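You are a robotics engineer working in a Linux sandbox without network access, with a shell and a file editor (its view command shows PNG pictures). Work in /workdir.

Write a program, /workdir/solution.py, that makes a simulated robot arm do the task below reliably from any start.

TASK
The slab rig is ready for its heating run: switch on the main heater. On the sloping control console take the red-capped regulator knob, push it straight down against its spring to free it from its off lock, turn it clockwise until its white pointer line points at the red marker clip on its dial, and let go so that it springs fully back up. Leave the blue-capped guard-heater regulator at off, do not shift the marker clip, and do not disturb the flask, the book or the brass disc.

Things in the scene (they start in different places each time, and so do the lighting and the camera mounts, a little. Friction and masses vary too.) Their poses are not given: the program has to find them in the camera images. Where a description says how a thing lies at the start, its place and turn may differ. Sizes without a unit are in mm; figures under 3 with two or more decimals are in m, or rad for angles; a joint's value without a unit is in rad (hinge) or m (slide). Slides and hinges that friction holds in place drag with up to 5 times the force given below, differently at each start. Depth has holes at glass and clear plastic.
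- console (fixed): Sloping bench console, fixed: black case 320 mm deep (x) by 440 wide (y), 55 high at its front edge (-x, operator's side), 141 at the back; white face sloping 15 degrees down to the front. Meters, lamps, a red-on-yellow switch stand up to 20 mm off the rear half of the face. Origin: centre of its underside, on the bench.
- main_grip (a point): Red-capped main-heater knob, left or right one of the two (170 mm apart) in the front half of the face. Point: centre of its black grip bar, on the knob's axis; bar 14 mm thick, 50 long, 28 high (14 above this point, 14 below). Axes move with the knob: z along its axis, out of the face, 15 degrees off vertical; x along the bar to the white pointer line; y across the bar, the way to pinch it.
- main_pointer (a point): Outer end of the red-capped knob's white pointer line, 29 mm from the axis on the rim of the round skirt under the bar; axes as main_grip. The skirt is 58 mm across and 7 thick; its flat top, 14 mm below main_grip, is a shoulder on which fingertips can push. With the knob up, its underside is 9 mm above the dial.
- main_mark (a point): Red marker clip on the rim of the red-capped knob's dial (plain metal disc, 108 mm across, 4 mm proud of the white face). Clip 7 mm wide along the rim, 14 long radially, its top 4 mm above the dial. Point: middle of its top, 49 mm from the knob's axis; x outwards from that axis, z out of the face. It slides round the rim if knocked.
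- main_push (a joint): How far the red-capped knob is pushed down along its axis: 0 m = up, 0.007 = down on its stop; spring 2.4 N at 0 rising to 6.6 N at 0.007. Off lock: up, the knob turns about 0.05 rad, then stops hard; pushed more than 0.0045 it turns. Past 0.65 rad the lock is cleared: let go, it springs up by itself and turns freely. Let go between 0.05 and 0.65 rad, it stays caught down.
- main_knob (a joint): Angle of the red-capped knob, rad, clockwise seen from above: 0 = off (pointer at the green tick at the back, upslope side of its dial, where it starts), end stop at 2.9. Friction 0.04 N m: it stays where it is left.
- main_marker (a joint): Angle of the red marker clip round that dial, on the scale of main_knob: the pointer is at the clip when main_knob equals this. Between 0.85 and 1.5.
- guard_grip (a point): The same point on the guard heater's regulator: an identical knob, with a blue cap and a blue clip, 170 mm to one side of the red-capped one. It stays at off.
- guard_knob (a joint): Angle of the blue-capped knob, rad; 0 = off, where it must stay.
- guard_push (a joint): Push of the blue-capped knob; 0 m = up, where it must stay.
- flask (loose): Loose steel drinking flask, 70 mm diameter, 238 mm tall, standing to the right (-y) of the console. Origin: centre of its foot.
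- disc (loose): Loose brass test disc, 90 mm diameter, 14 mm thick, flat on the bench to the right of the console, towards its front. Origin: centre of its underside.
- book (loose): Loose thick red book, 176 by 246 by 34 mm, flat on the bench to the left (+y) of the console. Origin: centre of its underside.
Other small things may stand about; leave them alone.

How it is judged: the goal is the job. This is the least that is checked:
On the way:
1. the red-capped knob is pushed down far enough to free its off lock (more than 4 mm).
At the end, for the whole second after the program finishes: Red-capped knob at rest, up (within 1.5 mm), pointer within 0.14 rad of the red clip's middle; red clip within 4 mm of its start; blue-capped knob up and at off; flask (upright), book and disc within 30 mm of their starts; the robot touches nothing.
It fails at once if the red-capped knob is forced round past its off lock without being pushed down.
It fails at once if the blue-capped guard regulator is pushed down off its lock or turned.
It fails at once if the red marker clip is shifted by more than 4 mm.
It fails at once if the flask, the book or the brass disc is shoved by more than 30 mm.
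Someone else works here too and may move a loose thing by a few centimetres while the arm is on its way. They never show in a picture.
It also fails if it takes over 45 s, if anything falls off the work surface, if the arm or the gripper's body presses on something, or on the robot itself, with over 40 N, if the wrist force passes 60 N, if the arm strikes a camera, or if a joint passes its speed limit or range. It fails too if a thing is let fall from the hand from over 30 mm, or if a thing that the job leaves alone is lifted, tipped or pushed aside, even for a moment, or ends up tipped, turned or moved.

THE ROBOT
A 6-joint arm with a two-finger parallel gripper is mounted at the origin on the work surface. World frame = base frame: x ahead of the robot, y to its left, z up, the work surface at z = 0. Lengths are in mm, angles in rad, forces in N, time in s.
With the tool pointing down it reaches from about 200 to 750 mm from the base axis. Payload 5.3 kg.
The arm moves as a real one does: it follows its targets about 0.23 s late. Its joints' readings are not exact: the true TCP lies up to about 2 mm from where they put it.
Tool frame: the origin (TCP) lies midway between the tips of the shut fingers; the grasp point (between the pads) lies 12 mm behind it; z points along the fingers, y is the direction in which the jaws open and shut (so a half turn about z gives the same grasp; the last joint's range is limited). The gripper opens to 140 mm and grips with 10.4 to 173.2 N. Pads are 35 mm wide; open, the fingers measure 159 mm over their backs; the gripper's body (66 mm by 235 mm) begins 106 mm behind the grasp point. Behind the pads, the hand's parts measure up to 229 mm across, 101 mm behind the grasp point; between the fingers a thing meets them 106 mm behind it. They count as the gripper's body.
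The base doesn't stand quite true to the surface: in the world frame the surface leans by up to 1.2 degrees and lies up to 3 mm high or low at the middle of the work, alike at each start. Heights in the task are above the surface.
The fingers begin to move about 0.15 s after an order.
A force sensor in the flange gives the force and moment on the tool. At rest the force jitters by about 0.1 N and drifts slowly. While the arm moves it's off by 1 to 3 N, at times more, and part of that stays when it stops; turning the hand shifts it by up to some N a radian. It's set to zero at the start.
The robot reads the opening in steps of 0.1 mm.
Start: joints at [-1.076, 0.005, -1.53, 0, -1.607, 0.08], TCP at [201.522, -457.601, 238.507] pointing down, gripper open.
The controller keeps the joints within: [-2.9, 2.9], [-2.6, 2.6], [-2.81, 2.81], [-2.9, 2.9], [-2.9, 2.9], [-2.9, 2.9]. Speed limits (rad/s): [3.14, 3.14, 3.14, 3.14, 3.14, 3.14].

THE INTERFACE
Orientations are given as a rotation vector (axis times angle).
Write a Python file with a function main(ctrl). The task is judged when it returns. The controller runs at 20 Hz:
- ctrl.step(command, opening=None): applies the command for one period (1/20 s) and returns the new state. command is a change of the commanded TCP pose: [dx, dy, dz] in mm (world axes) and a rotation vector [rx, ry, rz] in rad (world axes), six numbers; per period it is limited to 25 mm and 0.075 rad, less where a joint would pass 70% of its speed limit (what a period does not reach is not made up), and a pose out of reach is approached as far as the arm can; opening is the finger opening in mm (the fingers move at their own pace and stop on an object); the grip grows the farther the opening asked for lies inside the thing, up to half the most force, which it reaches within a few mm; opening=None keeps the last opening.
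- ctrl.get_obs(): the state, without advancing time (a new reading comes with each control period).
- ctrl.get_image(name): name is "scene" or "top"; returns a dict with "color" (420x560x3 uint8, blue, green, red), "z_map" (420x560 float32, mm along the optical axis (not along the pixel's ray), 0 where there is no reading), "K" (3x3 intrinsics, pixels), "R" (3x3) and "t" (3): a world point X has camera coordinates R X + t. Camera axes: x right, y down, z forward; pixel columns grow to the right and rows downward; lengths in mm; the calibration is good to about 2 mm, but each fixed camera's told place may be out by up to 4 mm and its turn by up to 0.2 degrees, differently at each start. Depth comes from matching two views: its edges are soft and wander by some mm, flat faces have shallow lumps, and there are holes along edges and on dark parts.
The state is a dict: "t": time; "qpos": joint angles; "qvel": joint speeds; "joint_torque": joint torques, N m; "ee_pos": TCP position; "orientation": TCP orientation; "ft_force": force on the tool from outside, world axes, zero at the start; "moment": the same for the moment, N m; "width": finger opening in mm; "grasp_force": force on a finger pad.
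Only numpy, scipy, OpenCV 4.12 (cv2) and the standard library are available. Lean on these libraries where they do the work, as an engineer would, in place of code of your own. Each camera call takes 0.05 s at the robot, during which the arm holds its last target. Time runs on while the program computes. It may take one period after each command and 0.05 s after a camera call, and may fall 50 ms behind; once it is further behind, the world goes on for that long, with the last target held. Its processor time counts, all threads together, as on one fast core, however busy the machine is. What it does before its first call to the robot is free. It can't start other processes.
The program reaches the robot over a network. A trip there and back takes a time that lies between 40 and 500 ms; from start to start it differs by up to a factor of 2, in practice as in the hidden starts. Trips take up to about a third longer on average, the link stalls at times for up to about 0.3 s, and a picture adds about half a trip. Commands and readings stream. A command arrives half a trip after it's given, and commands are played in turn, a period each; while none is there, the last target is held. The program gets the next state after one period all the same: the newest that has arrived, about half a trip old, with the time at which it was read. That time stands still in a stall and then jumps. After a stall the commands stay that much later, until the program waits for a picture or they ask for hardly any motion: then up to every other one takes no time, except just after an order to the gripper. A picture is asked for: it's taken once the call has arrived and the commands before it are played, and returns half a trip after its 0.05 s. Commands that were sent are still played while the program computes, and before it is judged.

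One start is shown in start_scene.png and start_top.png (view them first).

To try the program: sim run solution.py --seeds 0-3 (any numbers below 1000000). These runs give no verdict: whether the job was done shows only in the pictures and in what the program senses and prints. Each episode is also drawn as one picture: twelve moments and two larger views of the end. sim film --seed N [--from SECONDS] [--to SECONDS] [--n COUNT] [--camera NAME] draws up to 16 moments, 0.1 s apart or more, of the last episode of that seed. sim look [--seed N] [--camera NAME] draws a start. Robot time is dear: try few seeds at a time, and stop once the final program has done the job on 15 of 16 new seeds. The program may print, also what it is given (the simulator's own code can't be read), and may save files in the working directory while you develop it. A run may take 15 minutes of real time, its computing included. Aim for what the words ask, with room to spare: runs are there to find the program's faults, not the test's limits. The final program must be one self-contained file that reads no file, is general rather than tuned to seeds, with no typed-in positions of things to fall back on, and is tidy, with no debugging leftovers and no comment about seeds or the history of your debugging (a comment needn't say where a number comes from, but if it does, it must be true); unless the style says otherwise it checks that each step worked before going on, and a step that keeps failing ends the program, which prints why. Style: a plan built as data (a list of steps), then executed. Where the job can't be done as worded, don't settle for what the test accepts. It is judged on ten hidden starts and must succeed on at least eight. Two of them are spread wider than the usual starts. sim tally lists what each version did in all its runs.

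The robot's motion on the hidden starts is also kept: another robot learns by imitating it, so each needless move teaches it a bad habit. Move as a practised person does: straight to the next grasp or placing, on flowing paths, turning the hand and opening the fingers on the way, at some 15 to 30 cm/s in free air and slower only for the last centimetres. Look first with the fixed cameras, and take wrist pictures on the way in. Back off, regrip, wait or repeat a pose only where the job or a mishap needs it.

View /workdir/start_scene.png

View /workdir/start_top.png

```bash
cd /workdir; ls -la; sim --help; sim run --help; sim look --help; sim film --help; python3 -V
```

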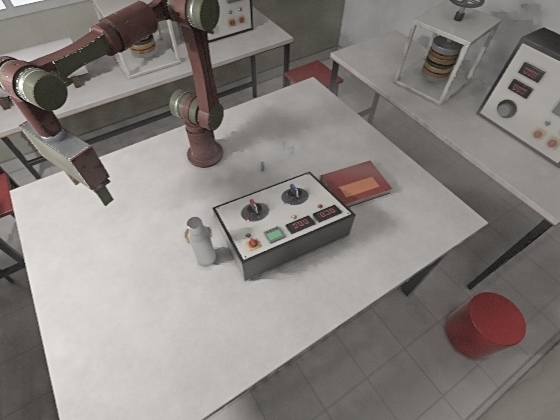

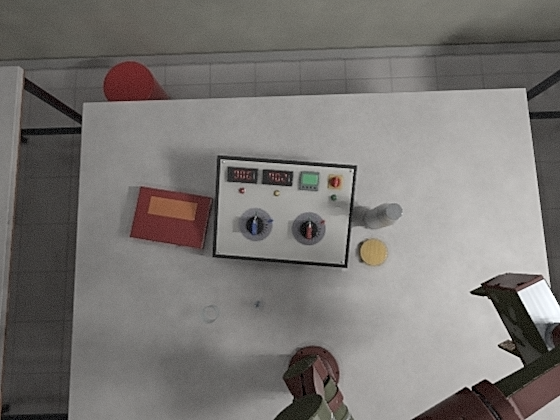

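```text
total 648
drwxr-xr-x  3 agent agent   4096 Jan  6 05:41 .
drwxr-xr-x 23 root  root    4096 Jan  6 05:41 ..
drwxr-xr-x  2 agent agent   4096 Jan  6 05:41 pics
-rw-r--r--  1 agent agent 312394 Jan  1  1970 start_scene.png
-rw-r--r--  1 agent agent 335449 Jan  1  1970 start_top.png
usage: sim [-h] {run,look,film,tally} ...

positional arguments:
  {run,look,film,tally}

options:
  -h, --help            show this help message and exit
usage: sim run [-h] [--seeds SEEDS] [--film] program

positional arguments:
  program

options:
  -h, --help     show this help message and exit
  --seeds SEEDS
  --film
usage: sim look [-h] [--seed SEED] [--camera CAMERA]

options:
  -h, --help       show this help message and exit
  --seed SEED
  --camera CAMERA
usage: sim film [-h] [--seed SEED] [--from START] [--to STOP] [--n N]
                [--camera CAMERA]

options:
  -h, --help       show this help message and exit
  --seed SEED
  --from START
  --to STOP
  --n N
  --camera CAMERA
Python 3.13.15
```

```bash
cd /workdir; mkdir -p data; cat > grab.py <<'E'
import numpy as np, pickle, time, os
def main(ctrl):
    o=ctrl.get_obs(); d={'obs':o}
    for k in ['top','scene','top2']:
        d[k]=ctrl.get_image(k.rstrip('2')); print(k, ctrl.get_obs()['t'])
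    n=len(os.listdir('data'))
    pickle.dump(d,open('data/%02d.pkl'%n,'wb'))
    print(n,o if n==0 else '')
E
sim run grab.py --seeds 0-7; ls data pics; sim tally
```

```text
seed 0: ran (1.81 s)
  peaks (forces smoothed over 0.04 s; joint_speed as a share of its limit): {'wrist_N': 0.05, 'joint_speed': 0.0}
  printed:
    top 0.125
    scene 0.2667
    top2 0.4667
    3 
seed 1: ran (1.64 s)
  peaks (forces smoothed over 0.04 s; joint_speed as a share of its limit): {'wrist_N': 0.05, 'joint_speed': 0.0}
  printed:
    top 0.0917
    scene 0.2
    top2 0.3167
    0 {'t': 0.0, 'qpos': array([-1.07579358e+00,  5.61561843e-03, -1.53023868e+00,  1.53194807e-04,
           -1.60668717e+00,  8.02124565e-02]), 'qvel': array([-0.00048873,  0.00030655, -0.00157797, -0.00059831,  0.00184567,
            0.0015868 ]), 'joint_torque': array([-1.07050008e-01, -3.30094440e+01,  3.43120081e+01, -1.69859172e+00,
           -5.65768664e-02,  1.24795589e-02]), 'ee_pos': array([ 201.4585221 , -457.33828832,  238.02491666]), 'orientation': array([-2.63077016e+00,  1.71608855e+00,  1.19446637e-03]), 'ft_force': array([0., 0., 0.]), 'moment': array([0.01304643, 0.00869712, 0.00491604]), 'grasp_force': 0.0, 'width': 140.298}
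seed 2: ran (1.82 s)
  peaks (forces smoothed over 0.04 s; joint_speed as a share of its limit): {'wrist_N': 0.05, 'joint_speed': 0.0}
  printed:
    top 0.225
    scene 0.3667
    top2 0.5
    2 
seed 3: ran (1.8 s)
  peaks (forces smoothed over 0.04 s; joint_speed as a share of its limit): {'wrist_N': 0.05, 'joint_speed': 0.0}
  printed:
    top 0.125
    scene 0.3
    top2 0.4667
    1 
seed 4: ran (1.66 s)
  peaks (forces smoothed over 0.04 s; joint_speed as a share of its limit): {'wrist_N': 0.05, 'joint_speed': 0.0}
  printed:
    top 0.1
    scene 0.225
    top2 0.325
    5 
seed 5: ran (1.95 s)
  peaks (forces smoothed over 0.04 s; joint_speed as a share of its limit): {'wrist_N': 0.06, 'joint_speed': 0.0}
  printed:
    top 0.1083
    scene 0.475
    top2 0.6083
    6 
seed 6: ran (1.69 s)
  peaks (forces smoothed over 0.04 s; joint_speed as a share of its limit): {'wrist_N': 0.05, 'joint_speed': 0.0}
  printed:
    top 0.1
    scene 0.2583
    top2 0.3667
    4 
seed 7: ran (1.87 s)
  peaks (forces smoothed over 0.04 s; joint_speed as a share of its limit): {'wrist_N': 0.05, 'joint_speed': 0.0}
  printed:
    top 0.1333
    scene 0.3333
    top2 0.5333
    7 
8 run
data:
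00.pkl
01.pkl
02.pkl
03.pkl
04.pkl
05.pkl
06.pkl
07.pkl

pics:
version 1, grab.py: 8 runs, on seeds 0-7; peak wrist force 0 N, highest fall 0 mm, largest shift of a thing to be left alone 0 mm
The program as it stands hasn't run.
```

```bash
cd /workdir; cat > v.py <<'E'
import numpy as np,pickle,cv2
np.set_printoptions(precision=3,suppress=True)
T=[];S=[]
for i in range(8):
    d=pickle.load(open('data/%02d.pkl'%i,'rb'))
    for k in ['top','scene']:
        m=d[k]; print(i,k,m['K'][0,0],-m['R'].T@m['t'],m['R'][2])
    T.append(d['top']['color']);S.append(d['scene']['color'])
cv2.imwrite('t.png',np.vstack([np.hstack(T[i:i+3]) for i in (0,3)]+[np.hstack(T[6:]+[S[0]])]))
cv2.imwrite('s.png',np.vstack([np.hstack(S[i:i+3]) for i in (0,3,5)]))
E
python3 v.py
```

View /workdir/t.png

View /workdir/s.png

```text
0 top 361.7306115193111 [ 340.184   98.688 1243.233] [ 0.155 -0.007 -0.988]
0 scene 333.79017658122456 [1109.945 -349.735 1094.727] [-0.475  0.359 -0.803]
1 top 361.7306115193111 [ 363.079   99.705 1247.856] [ 0.12   0.005 -0.993]
1 scene 333.79017658122456 [1126.293 -338.925 1120.161] [-0.474  0.328 -0.817]
2 top 361.7306115193111 [ 349.831  116.619 1246.289] [ 0.149 -0.031 -0.988]
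2 scene 333.79017658122456 [1127.731 -323.04  1118.945] [-0.476  0.318 -0.82 ]
3 top 361.7306115193111 [ 355.436   88.728 1220.795] [ 0.146 -0.009 -0.989]
3 scene 333.79017658122456 [1107.664 -327.509 1131.027] [-0.468  0.33  -0.819]
4 top 361.7306115193111 [ 377.223   84.64  1236.007] [ 0.129 -0.007 -0.992]
4 scene 333.79017658122456 [1108.925 -335.037 1123.912] [-0.469  0.343 -0.814]
5 top 361.7306115193111 [ 340.789   85.902 1247.583] [ 0.157  0.009 -0.988]
5 scene 333.79017658122456 [1124.099 -313.249 1117.906] [-0.491  0.332 -0.805]
6 top 361.7306115193111 [ 349.183  111.129 1234.59 ] [ 0.141 -0.025 -0.99 ]
6 scene 333.79017658122456 [1113.17  -341.061 1117.871] [-0.467  0.342 -0.816]
7 top 361.7306115193111 [ 337.644   90.214 1226.759] [ 0.157  0.011 -0.988]
7 scene 333.79017658122456 [1102.815 -346.579 1093.32 ] [-0.47   0.342 -0.814]
```

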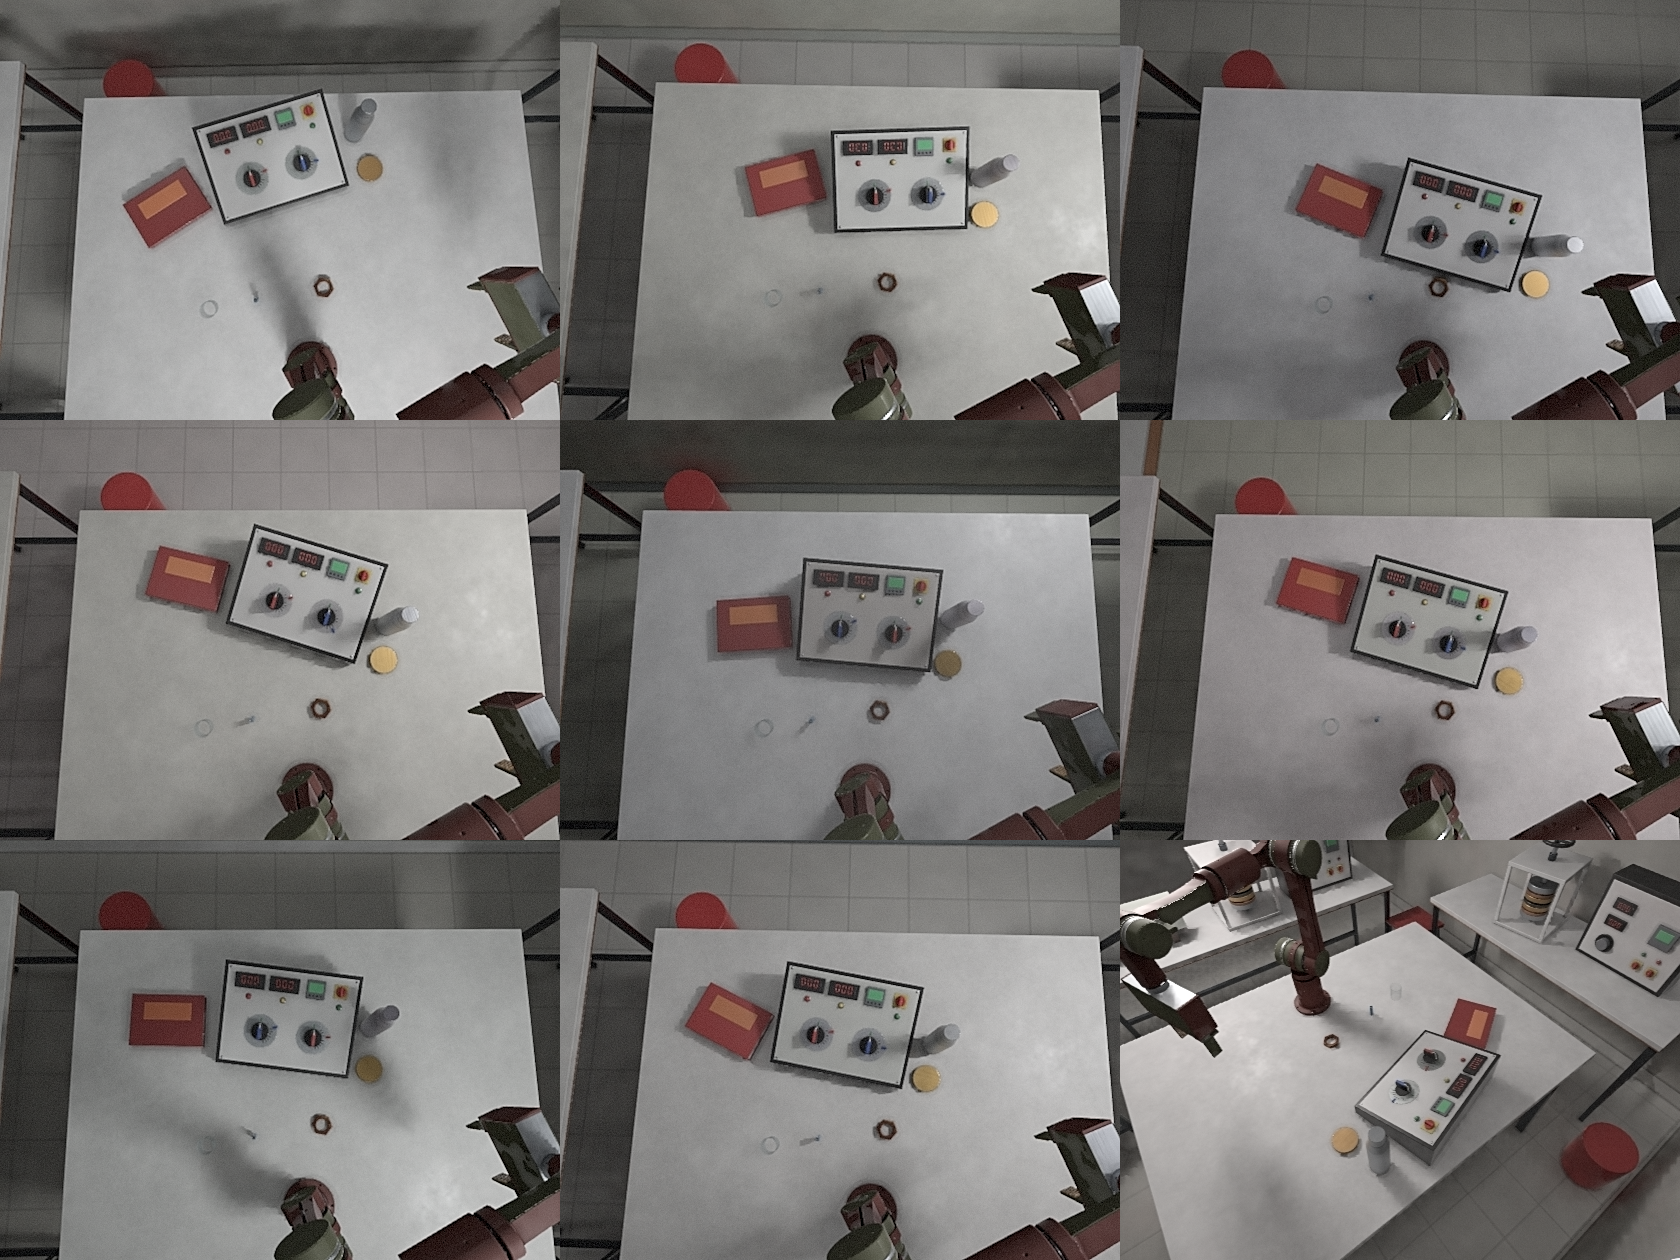

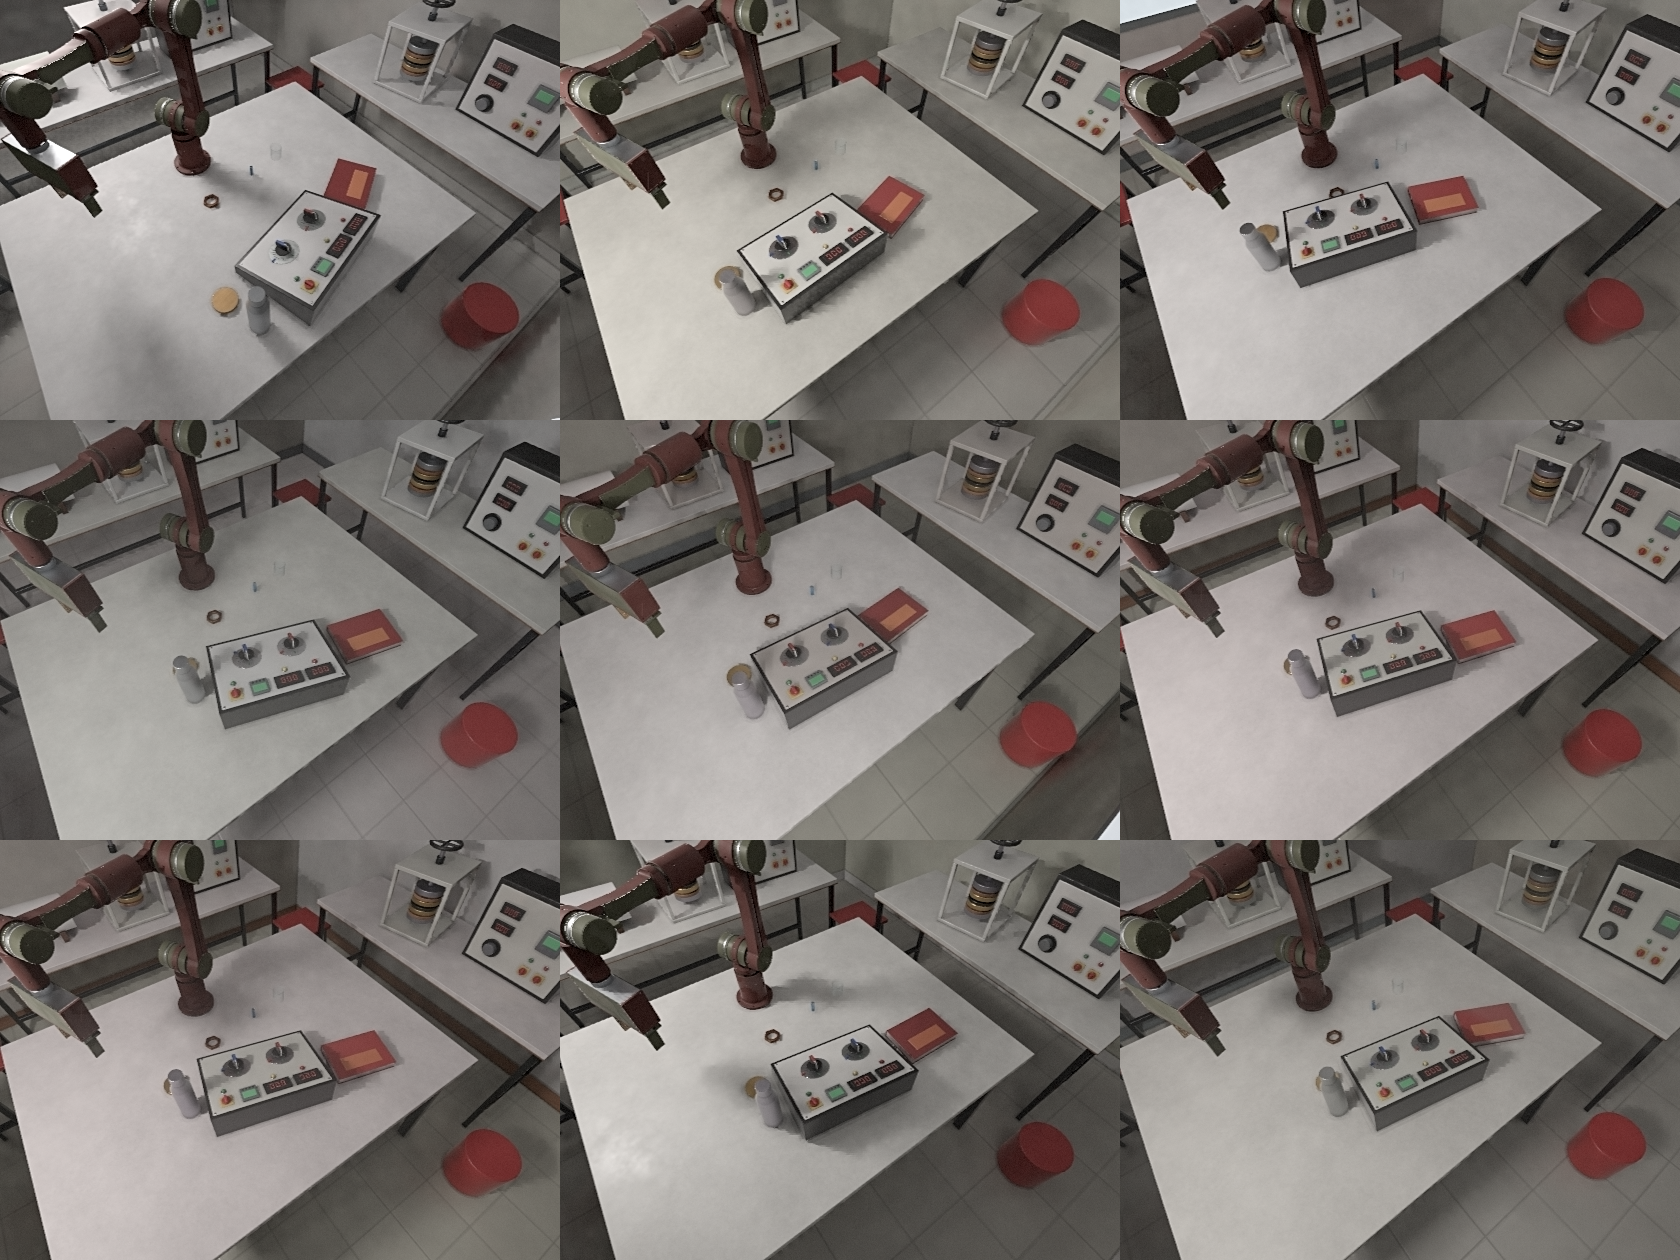

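```bash
cd /workdir; cat > v2.py <<'E'
import numpy as np,pickle,cv2
np.set_printoptions(precision=3,suppress=True)
def cloud(m):
    v,u=np.indices(m['z_map'].shape); z=m['z_map']
    c=np.stack([u,v,np.ones_like(u)],-1)@np.linalg.inv(m['K']).T*z[...,None]
    return (c-m['t'])@m['R']
rows=[]
for i in (0,2,4):
    d=pickle.load(open('data/%02d.pkl'%i,'rb'))
    r=[]
    for k in ['top','scene']:
        m=d[k];P=cloud(m)
        h=cv2.applyColorMap(np.clip((P[...,2]+20)*1.3,0,255).astype(np.uint8),cv2.COLORMAP_TURBO);h[m['z_map']==0]=0
        ok=(m['z_map']>0)&(P[...,2]>60)&(P[...,2]<140)&(P[...,0]>250)&(P[...,0]<900)&(abs(P[...,1])<350)
        v,u=np.median(np.nonzero(ok),axis=1).astype(int)
        for im in (m['color'],h): r.append(cv2.resize(im[v-70:v+70,u-80:u+80],None,fx=3,fy=3,interpolation=cv2.INTER_NEAREST))
    rows.append(np.hstack(r))
    print(m['K'], np.abs(d['top']['color'].astype(int)-d['top2']['color']).mean(), np.median(np.abs(d['top']['z_map']-d['top2']['z_map'])))
cv2.imwrite('t.png',np.vstack(rows))
E
python3 v2.py
```

View /workdir/t.png

```text
[[333.79    0.    276.198]
 [  0.    333.79  211.441]
 [  0.      0.      1.   ]] 3.2209126984126986 3.227295
[[333.79    0.    276.198]
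 [  0.    333.79  211.441]
 [  0.      0.      1.   ]] 3.778517573696145 3.4055176
[[333.79    0.    276.198]
 [  0.    333.79  211.441]
 [  0.      0.      1.   ]] 3.7565958049886623 3.2178955
```

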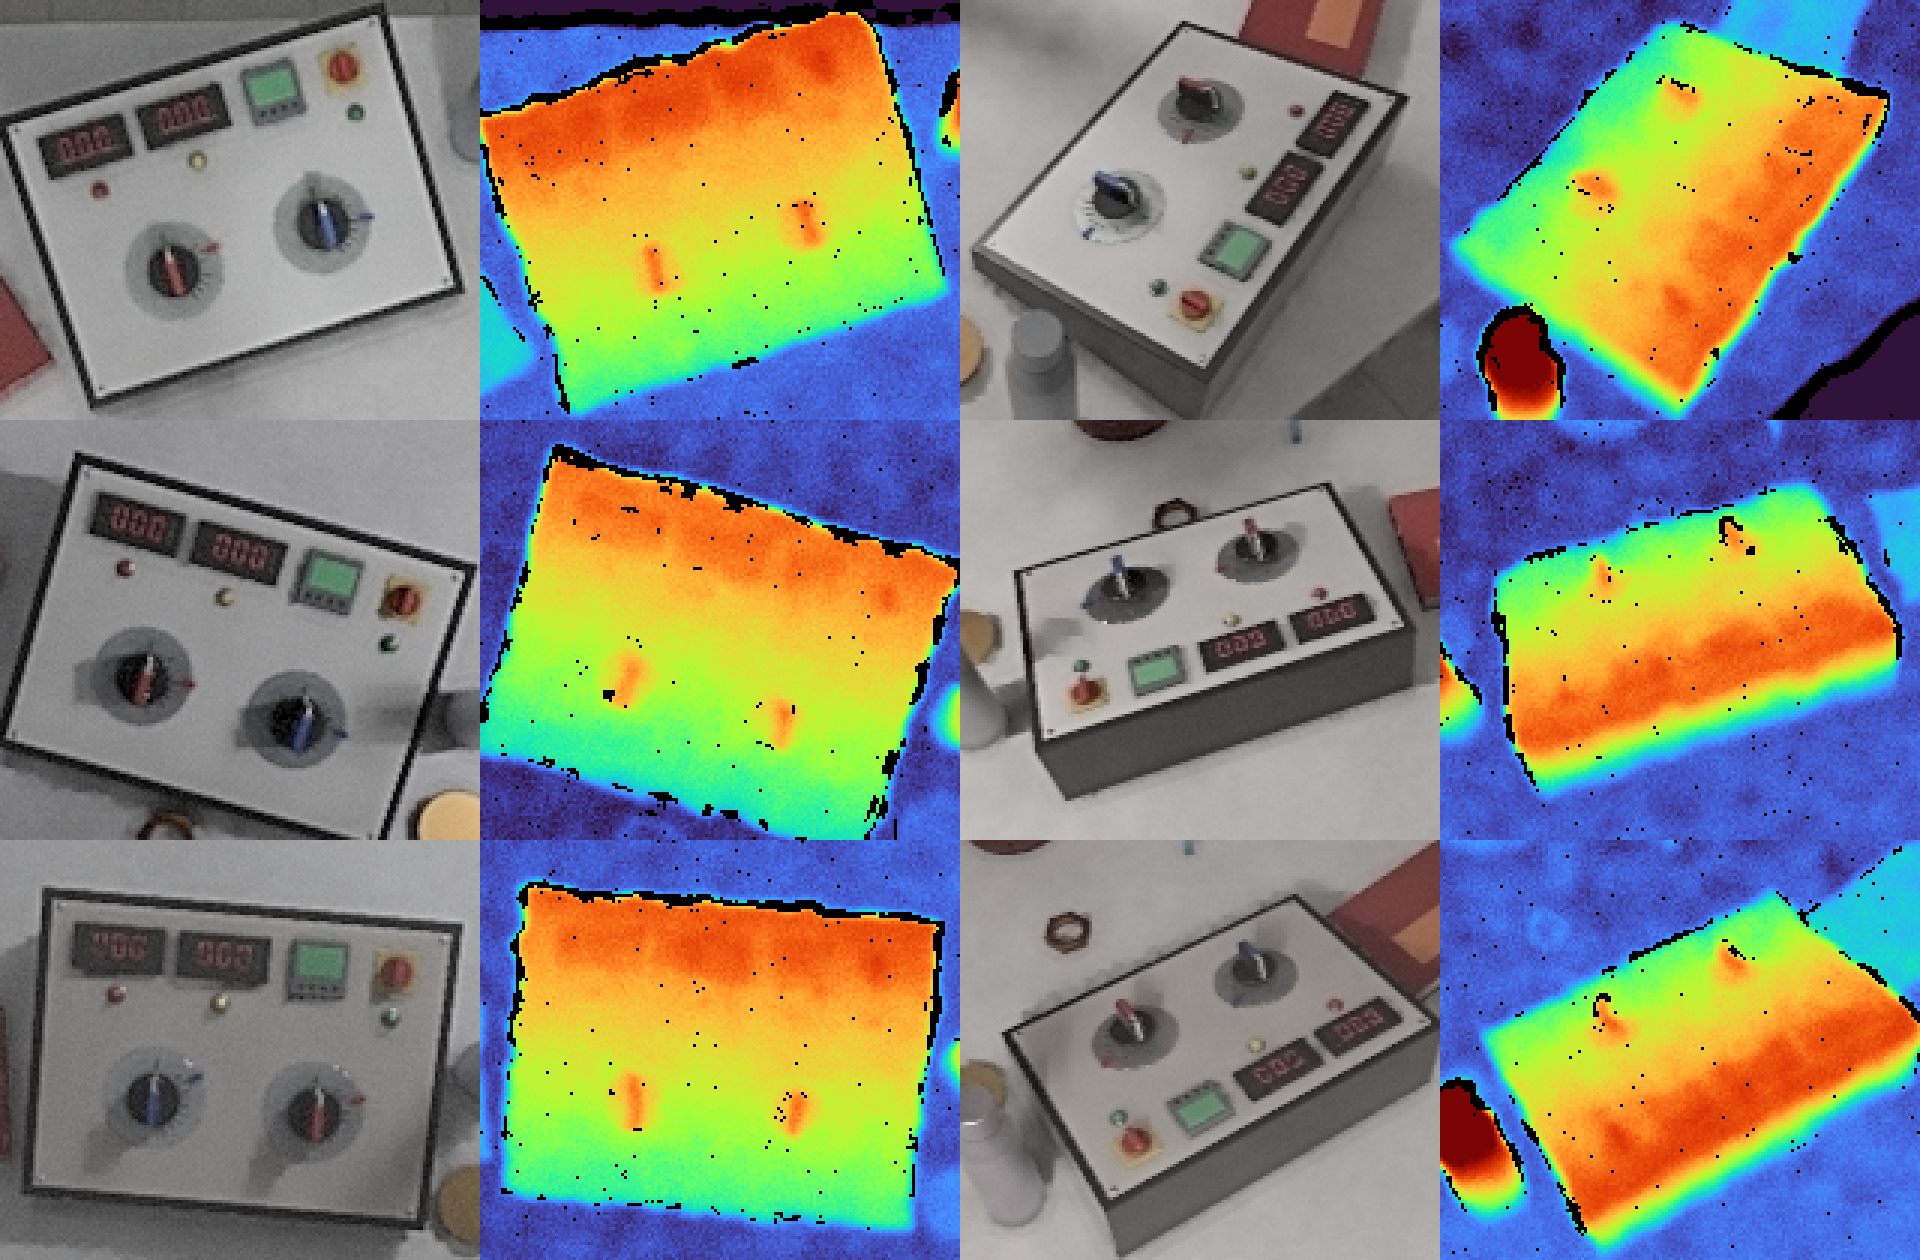

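```bash
cd /workdir; cat > perc.py <<'E'
import numpy as np, cv2
from scipy import ndimage, optimize
SLOPE=np.radians(15)
def unit(v): return v/np.linalg.norm(v)
def cloud(m):
    z=m['z_map']; v,u=np.indices(z.shape)
    c=np.stack([u,v,np.ones_like(u)],-1)@np.linalg.inv(m['K']).T*z[...,None]
    P=(c-m['t'])@m['R']; P[z==0]=np.nan
    return P
def face(m):
    P=cloud(m)[::2,::2].reshape(-1,3)
    P=P[(P[:,2]>50)&(P[:,2]<150)&(P[:,0]>150)&(P[:,0]<1000)&(abs(P[:,1])<600)]
    rng=np.random.default_rng(0)
    a,b,c=P[rng.integers(len(P),size=(3,400))]
    n=np.cross(b-a,c-a); n/=np.linalg.norm(n,axis=1,keepdims=True)+1e-9; n*=np.sign(n[:,2:])
    g=abs(np.arccos(n[:,2])-SLOPE)<0.07; n,a=n[g],a[g]
    inl=abs(P@n.T-(a*n).sum(1))<5
    keep=inl[:,inl.sum(0).argmax()]
    for _ in range(4):
        o=P[keep].mean(0); n=np.linalg.svd(P[keep]-o,full_matrices=False)[2][2]; n*=np.sign(n[2])
        keep=(abs((P-o)@n)<5)&(np.linalg.norm(P-o,axis=1)<290)
    x=unit(np.array([0,0,1.])-n*n[2])
    return o,np.column_stack([x,np.cross(n,x),n])
def sample(m,X,im=None):
    c=(X@m['R'].T+m['t'])@m['K'].T; uv=(c[...,:2]/c[...,2:]).astype(np.float32)
    return cv2.remap(m['color'] if im is None else im,uv[...,0],uv[...,1],cv2.INTER_CUBIC)
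E
cat > v3.py <<'E'
from perc import *
import pickle
np.set_printoptions(precision=3,suppress=True)
rows=[]
for i in range(8):
    d=pickle.load(open('data/%02d.pkl'%i,'rb')); r=[]
    o0,F0=face(d['top'])
    for k in ['top','top2','scene']:
        m=d[k];o,F=face(m); print(i,k,o,F[:,2],np.degrees(np.arccos(F[2,2])),(o-o0)@F0[:,2])
        if k=='top2':continue
        a,b=np.meshgrid(np.arange(30,-130,-.5),np.arange(190,-190,-.5),indexing='ij')
        X=o0+np.stack([a,b,a*0+8+(o-o0)@F0[:,2]],-1)@F0.T
        r.append(sample(m,X))
    rows.append(np.hstack(r))
cv2.imwrite('t.png',np.vstack(rows[:4]));cv2.imwrite('s.png',np.vstack(rows[4:]))
E
python3 v3.py
```

View /workdir/t.png

View /workdir/s.png

```text
0 top [672.148 114.83  101.113] [-0.261 -0.07   0.963] 15.683192469587228 0.0
0 top2 [672.753 116.679 101.287] [-0.259 -0.071  0.963] 15.571747766292523 -0.11896157578574741
0 scene [707.241  86.067  99.217] [-0.259 -0.072  0.963] 15.569057837397468 -8.993053179326477
1 top [583.175 -83.951 102.609] [-0.27  -0.006  0.963] 15.678458960237181 0.0
1 top2 [584.163 -81.929 103.334] [-0.274 -0.005  0.962] 15.880271289123133 0.41958233009184204
1 scene [604.136 -92.932  99.735] [-0.274 -0.011  0.962] 15.895431970825637 -8.378664194975373
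2 top [ 461.573 -111.621   92.606] [-0.265  0.073  0.961] 15.954374988554418 0.0
2 top2 [ 459.866 -110.513   91.782] [-0.264  0.071  0.962] 15.858539527199191 -0.25976479765381727
2 scene [ 476.408 -118.925  104.049] [-0.26   0.066  0.963] 15.54651965778025 6.538623952882057
3 top [613.096   5.803 101.849] [-0.261  0.084  0.962] 15.92909036914671 0.0
3 top2 [613.384   2.017 102.082] [-0.262  0.085  0.961] 16.003248144554085 -0.17034621256689372
3 scene [630.683  -9.821 113.475] [-0.25   0.086  0.964] 15.332499350518331 5.267744030882355
4 top [554.585  -8.742  97.241] [-0.272  0.033  0.962] 15.918166781315689 0.0
4 top2 [554.721  -7.755  97.242] [-0.274  0.032  0.961] 16.00869630518476 -0.004218187238778358
4 scene [578.485 -24.348 107.693] [-0.273  0.022  0.962] 15.910212261199323 3.033603564121406
5 top [535.607   7.923  90.935] [-0.258  0.071  0.964] 15.501260090936162 0.0
5 top2 [536.959   6.906  91.435] [-0.262  0.076  0.962] 15.843927803285919 0.06130252288298795
5 scene [549.974   3.692 103.315] [-0.26   0.073  0.963] 15.655559989194364 7.927367710350177
6 top [587.915  60.111  95.154] [-0.264  0.041  0.964] 15.487096201176765 0.0
6 top2 [586.834  56.633  95.126] [-0.261  0.041  0.964] 15.336291056486006 0.11407866044077081
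6 scene [610.914  37.087 107.359] [-0.269  0.044  0.962] 15.79487711103133 4.741529543963631
7 top [574.199  92.262  99.316] [-0.277  0.054  0.959] 16.3871442055677 0.0
7 top2 [575.881  88.942  99.792] [-0.277  0.051  0.959] 16.37785867069451 -0.18850285044939633
7 scene [599.34   67.102 111.118] [-0.264  0.052  0.963] 15.588621565884626 3.00618352292675
```

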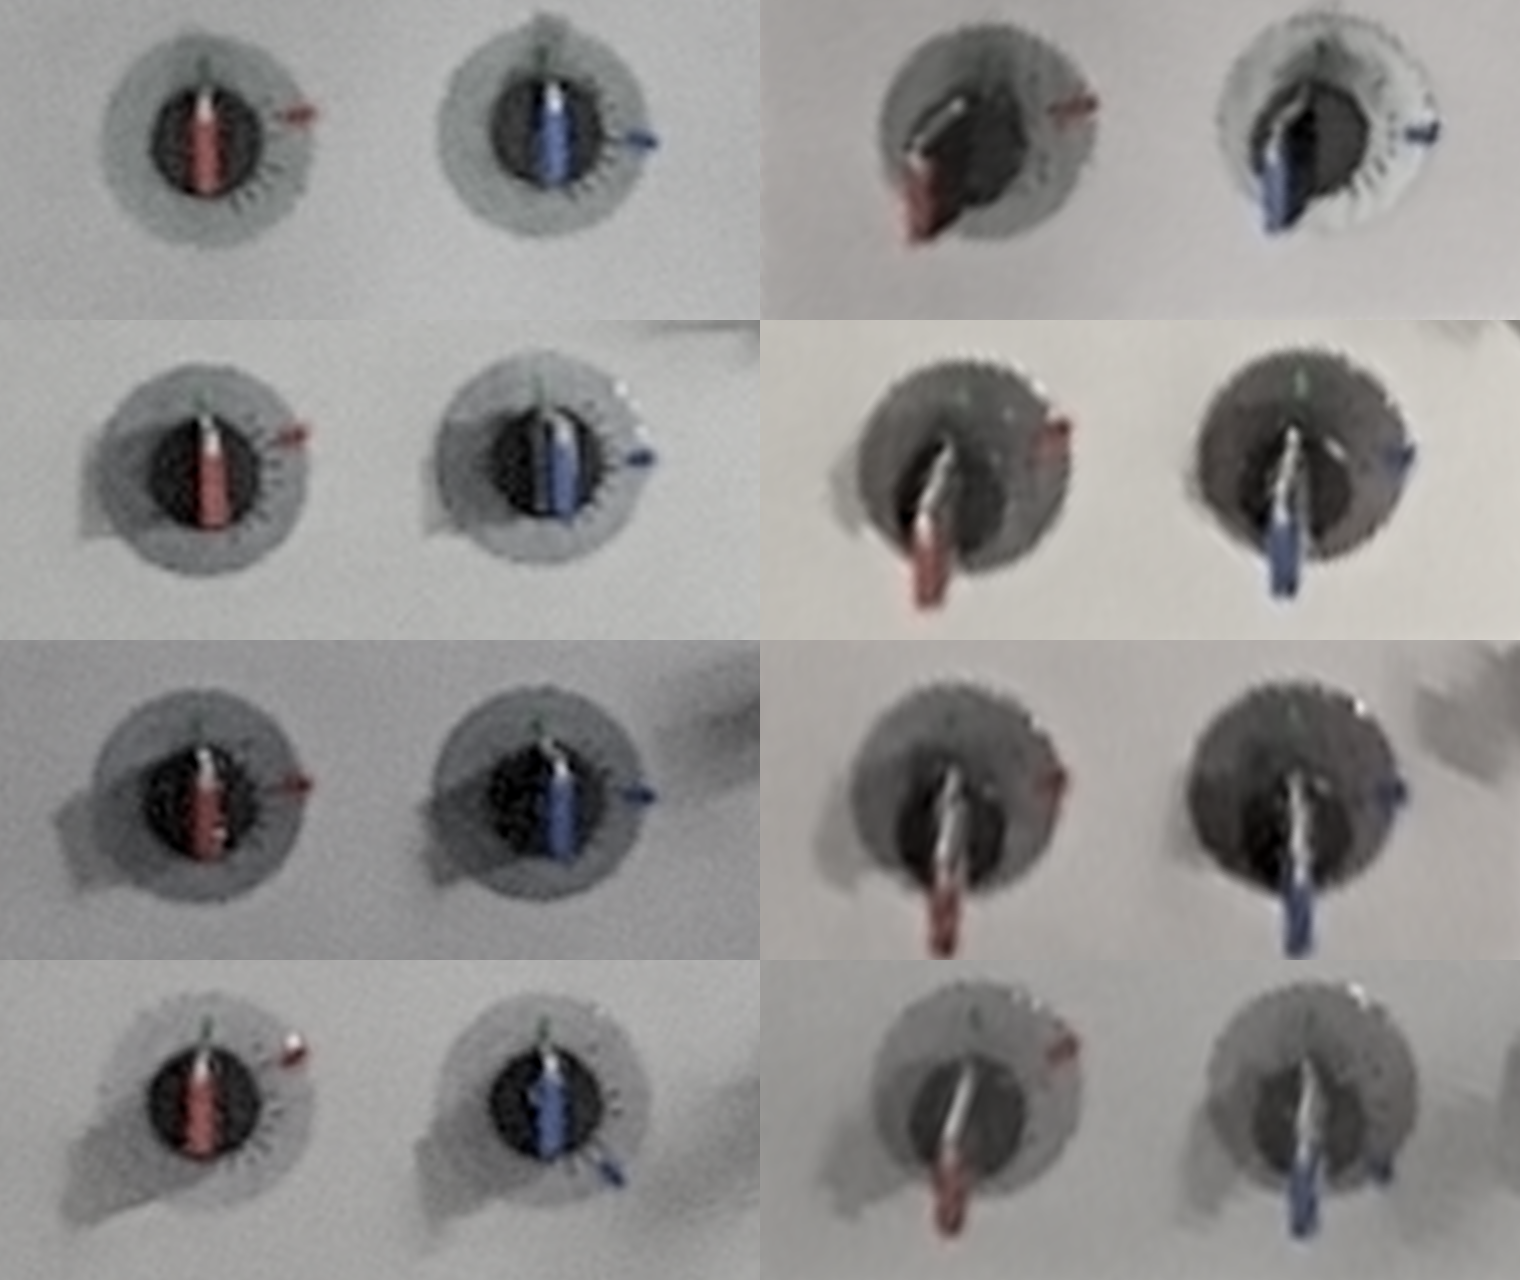

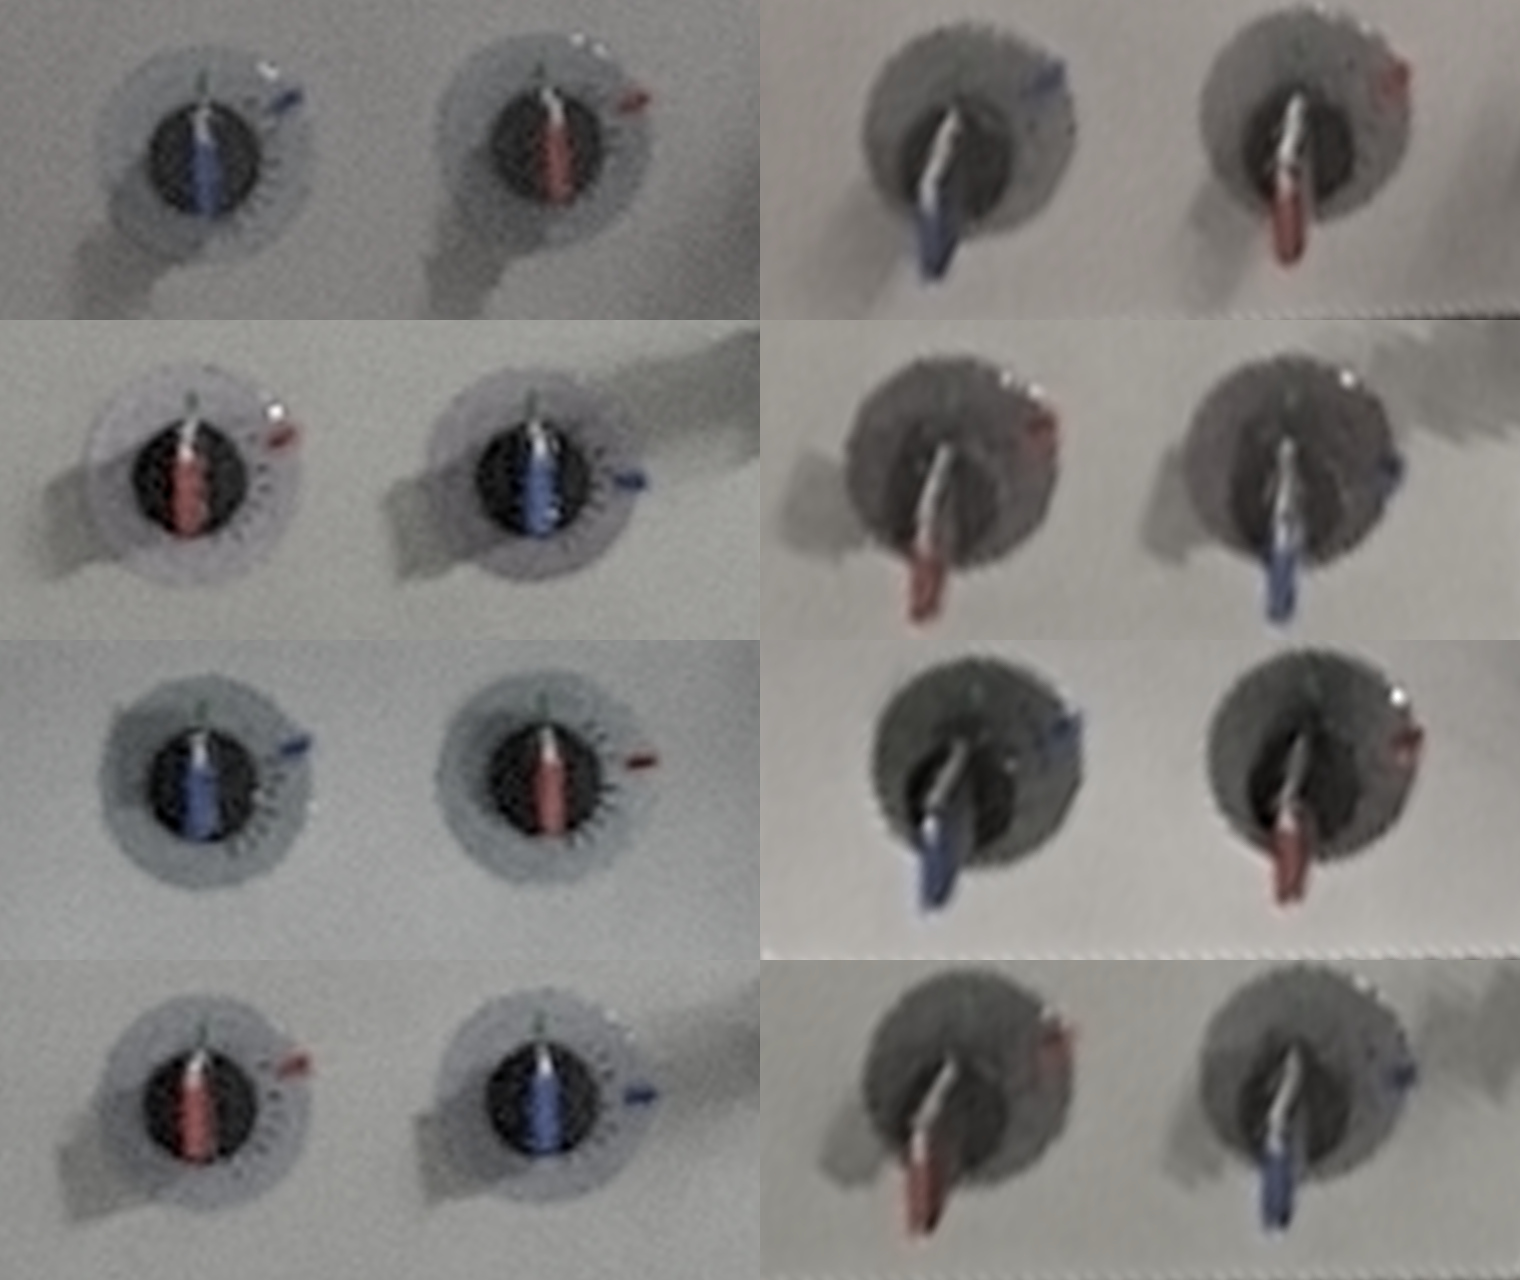

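```bash
cd /workdir; cat >> perc.py <<'E'
def centre(m): return -m['R'].T@m['t']
def disc(m,o,F,guess,h,r,span):
    g=np.arange(-(r+span+6),r+span+6.1); a,b=np.meshgrid(g,g,indexing='ij')
    X=o+np.stack([a+guess[0],b+guess[1],a*0+h],-1)@F.T
    I=np.log(sample(m,X).astype(np.float32).max(-1)+10)
    gx,gy=[ndimage.gaussian_filter(I,1.5,order=k) for k in((1,0),(0,1))]
    mag=np.hypot(gx,gy)+0.02; gx,gy=gx/mag,gy/mag
    k=np.arange(-r-4,r+4.1); ka,kb=np.meshgrid(k,k,indexing='ij'); rr=np.hypot(ka,kb)+1e-9
    w=np.exp(-.5*(rr-r)**2); w/=w.sum()
    S=cv2.filter2D(gx,-1,w*ka/rr)+cv2.filter2D(gy,-1,w*kb/rr)
    S[np.hypot(a,b)>span]=0
    i=np.unravel_index(S.argmax(),S.shape); W=np.clip(S-.8*S[i],0,None)*(np.hypot(a-a[i],b-b[i])<4)
    return o+F@[guess[0]+(W*a).sum()/W.sum(),guess[1]+(W*b).sum()/W.sum(),h],S[i]
E
cat > v4.py <<'E'
from perc import *
import pickle
np.set_printoptions(precision=1,suppress=True,linewidth=160)
for i in range(8):
    d=pickle.load(open('data/%02d.pkl'%i,'rb')); r=[]
    o0,F0=face(d['top']);res={}
    for k in ['top','top2','scene']:
        m=d[k];o,F=face(m); o=o0+F[:,2]*((o-o0)@F[:,2])
        P=cloud(m).reshape(-1,3);P=P[(abs(P[:,2])<25)&(abs(P[:,0]-500)<350)&(abs(P[:,1])<550)]
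        A=np.c_[P[:,0]-550,P[:,1],np.ones(len(P))];kk=np.ones(len(P),bool)
        for _ in range(4): c=np.linalg.lstsq(A[kk],P[kk,2],rcond=None)[0];kk=abs(A@c-P[:,2])<6
        h,rad=(4,54) if k=='scene' else (20,29)
        ks=[disc(m,o,F,(-50,y),h,rad,35) for y in (85,-85)]
        K=np.array([q[0]+F[:,2]*(20-h) for q in ks]);res[k]=[q[0] for q in ks]
        print(i,k.ljust(5),'table',c*[1000,1000,1],K.mean(0),'sep %.1f yaw %.3f'%(np.linalg.norm(K[0]-K[1]),np.arctan2(*(K[0]-K[1])[[0,1]])),'h %.1f'%(K.mean(0)[2]-c@[K.mean(0)[0]-550,K.mean(0)[1],1]),'S %.2f %.2f'%(ks[0][1],ks[1][1]))
    a=np.mean(res['top'],0);b=np.mean(res['scene'],0);ca,cb=centre(d['top']),centre(d['scene'])
    ua,ub=unit(a-ca),unit(b-cb);b=b+16*F0[:,2]
    s=np.linalg.lstsq(np.c_[ua,-ub],b-a,rcond=None)[0];print('   tri',(a+s[0]*ua+b+s[1]*ub)/2,'gap',a+s[0]*ua-b-s[1]*ub)
E
python3 v4.py
```

```text
0 top   table [ 8.9 -2.2  3.2] [631.  106.8 110.1] sep 168.4 yaw -0.289 h 106.4 S 0.81 0.80
0 top2  table [ 9.3 -2.5  3.2] [631.  106.7 110.1] sep 168.4 yaw -0.287 h 106.4 S 0.82 0.81
0 scene table [10.  -3.4 -5.8] [637.8  98.7 102.3] sep 171.3 yaw -0.287 h 107.5 S 0.69 0.34
   tri [634.3 105.1  92.5] gap [2.3 3.8 0.6]
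1 top   table [10.3 -8.7  2.9] [536.5 -80.8 110.3] sep 169.8 yaw -0.057 h 106.8 S 0.78 0.80
1 top2  table [10.1 -8.7  3.1] [536.4 -80.7 110.6] sep 169.9 yaw -0.057 h 106.9 S 0.78 0.80
1 scene table [10.7 -7.5 -7.2] [536.5 -80.6 101.4] sep 170.1 yaw -0.050 h 108.2 S 0.74 0.76
   tri [537.7 -81.5 103.9] gap [-0.4 -0.8  0.1]
2 top   table [12.2 -5.7 -8.4] [412.3 -92.2  98.4] sep 170.9 yaw 0.265 h 107.9 S 0.76 0.73
2 top2  table [12.1 -6.1 -8.3] [412.2 -92.3  98.2] sep 171.0 yaw 0.266 h 107.5 S 0.77 0.73
2 scene table [ 9.2 -2.2 -2.4] [410.1 -89.8 104.9] sep 169.3 yaw 0.269 h 108.5 S 0.70 0.75
   tri [411.9 -90.4 107.7] gap [-0.1 -0.2  0. ]
3 top   table [10.7 -4.8  2.9] [571.3  22.5 109.8] sep 169.5 yaw 0.313 h 106.8 S 0.85 0.82
3 top2  table [10.4 -4.9  2.8] [571.2  22.3 109.6] sep 169.3 yaw 0.314 h 106.7 S 0.85 0.82
3 scene table [ 6.2 -4.7  8.4] [570.4  18.  116.1] sep 168.4 yaw 0.317 h 107.7 S 0.62 0.62
   tri [569.6  20.9 113. ] gap [2.  3.7 0.2]
4 top   table [10.1 -9.6 -2.5] [506.8   0.1 104.2] sep 170.1 yaw 0.084 h 107.1 S 0.78 0.71
4 top2  table [10.5 -9.6 -2.8] [506.8   0.2 104.1] sep 169.8 yaw 0.082 h 107.4 S 0.78 0.72
4 scene table [10.6 -5.6  3.2] [514.   -1.5 109.7] sep 168.3 yaw 0.082 h 106.8 S 0.66 0.65
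   tri [507.8   0.8  99.8] gap [-1.2 -2.   0. ]
5 top   table [ 8.4 -6.  -9.9] [488.1  31.3  97.3] sep 170.2 yaw 0.273 h 107.9 S 0.82 0.76
5 top2  table [ 8.8 -5.9 -9.9] [488.1  31.1  97. ] sep 170.4 yaw 0.274 h 107.6 S 0.82 0.75
5 scene table [ 7.9 -3.8 -2.2] [487.7  32.1 105.1] sep 170.7 yaw 0.263 h 107.9 S 0.72 0.68
   tri [487.3  31.9 104.7] gap [-0.3 -0.6 -0. ]
6 top   table [10.4 -5.4 -2.9] [545.1  70.9 103.7] sep 169.9 yaw 0.140 h 107.1 S 0.82 0.81
6 top2  table [ 9.7 -5.4 -3.1] [545.   71.  103.9] sep 170.0 yaw 0.142 h 107.4 S 0.82 0.82
6 scene table [ 7.5 -6.8  2. ] [548.1  66.1 109.3] sep 169.0 yaw 0.138 h 107.7 S 0.77 0.74
   tri [544.8  69.9 102.1] gap [1.2 1.9 0.1]
7 top   table [12.8 -6.8  1.5] [531.5 105.  107.1] sep 169.4 yaw 0.172 h 106.6 S 0.81 0.83
7 top2  table [12.1 -6.9  1.3] [531.5 104.9 107. ] sep 169.4 yaw 0.173 h 106.6 S 0.81 0.83
7 scene table [ 9.  -5.3  7. ] [538.1 102.5 113.2] sep 168.5 yaw 0.177 h 106.9 S 0.71 0.66
   tri [532.5 105.8 104.2] gap [-0.9 -1.5 -0.2]
```

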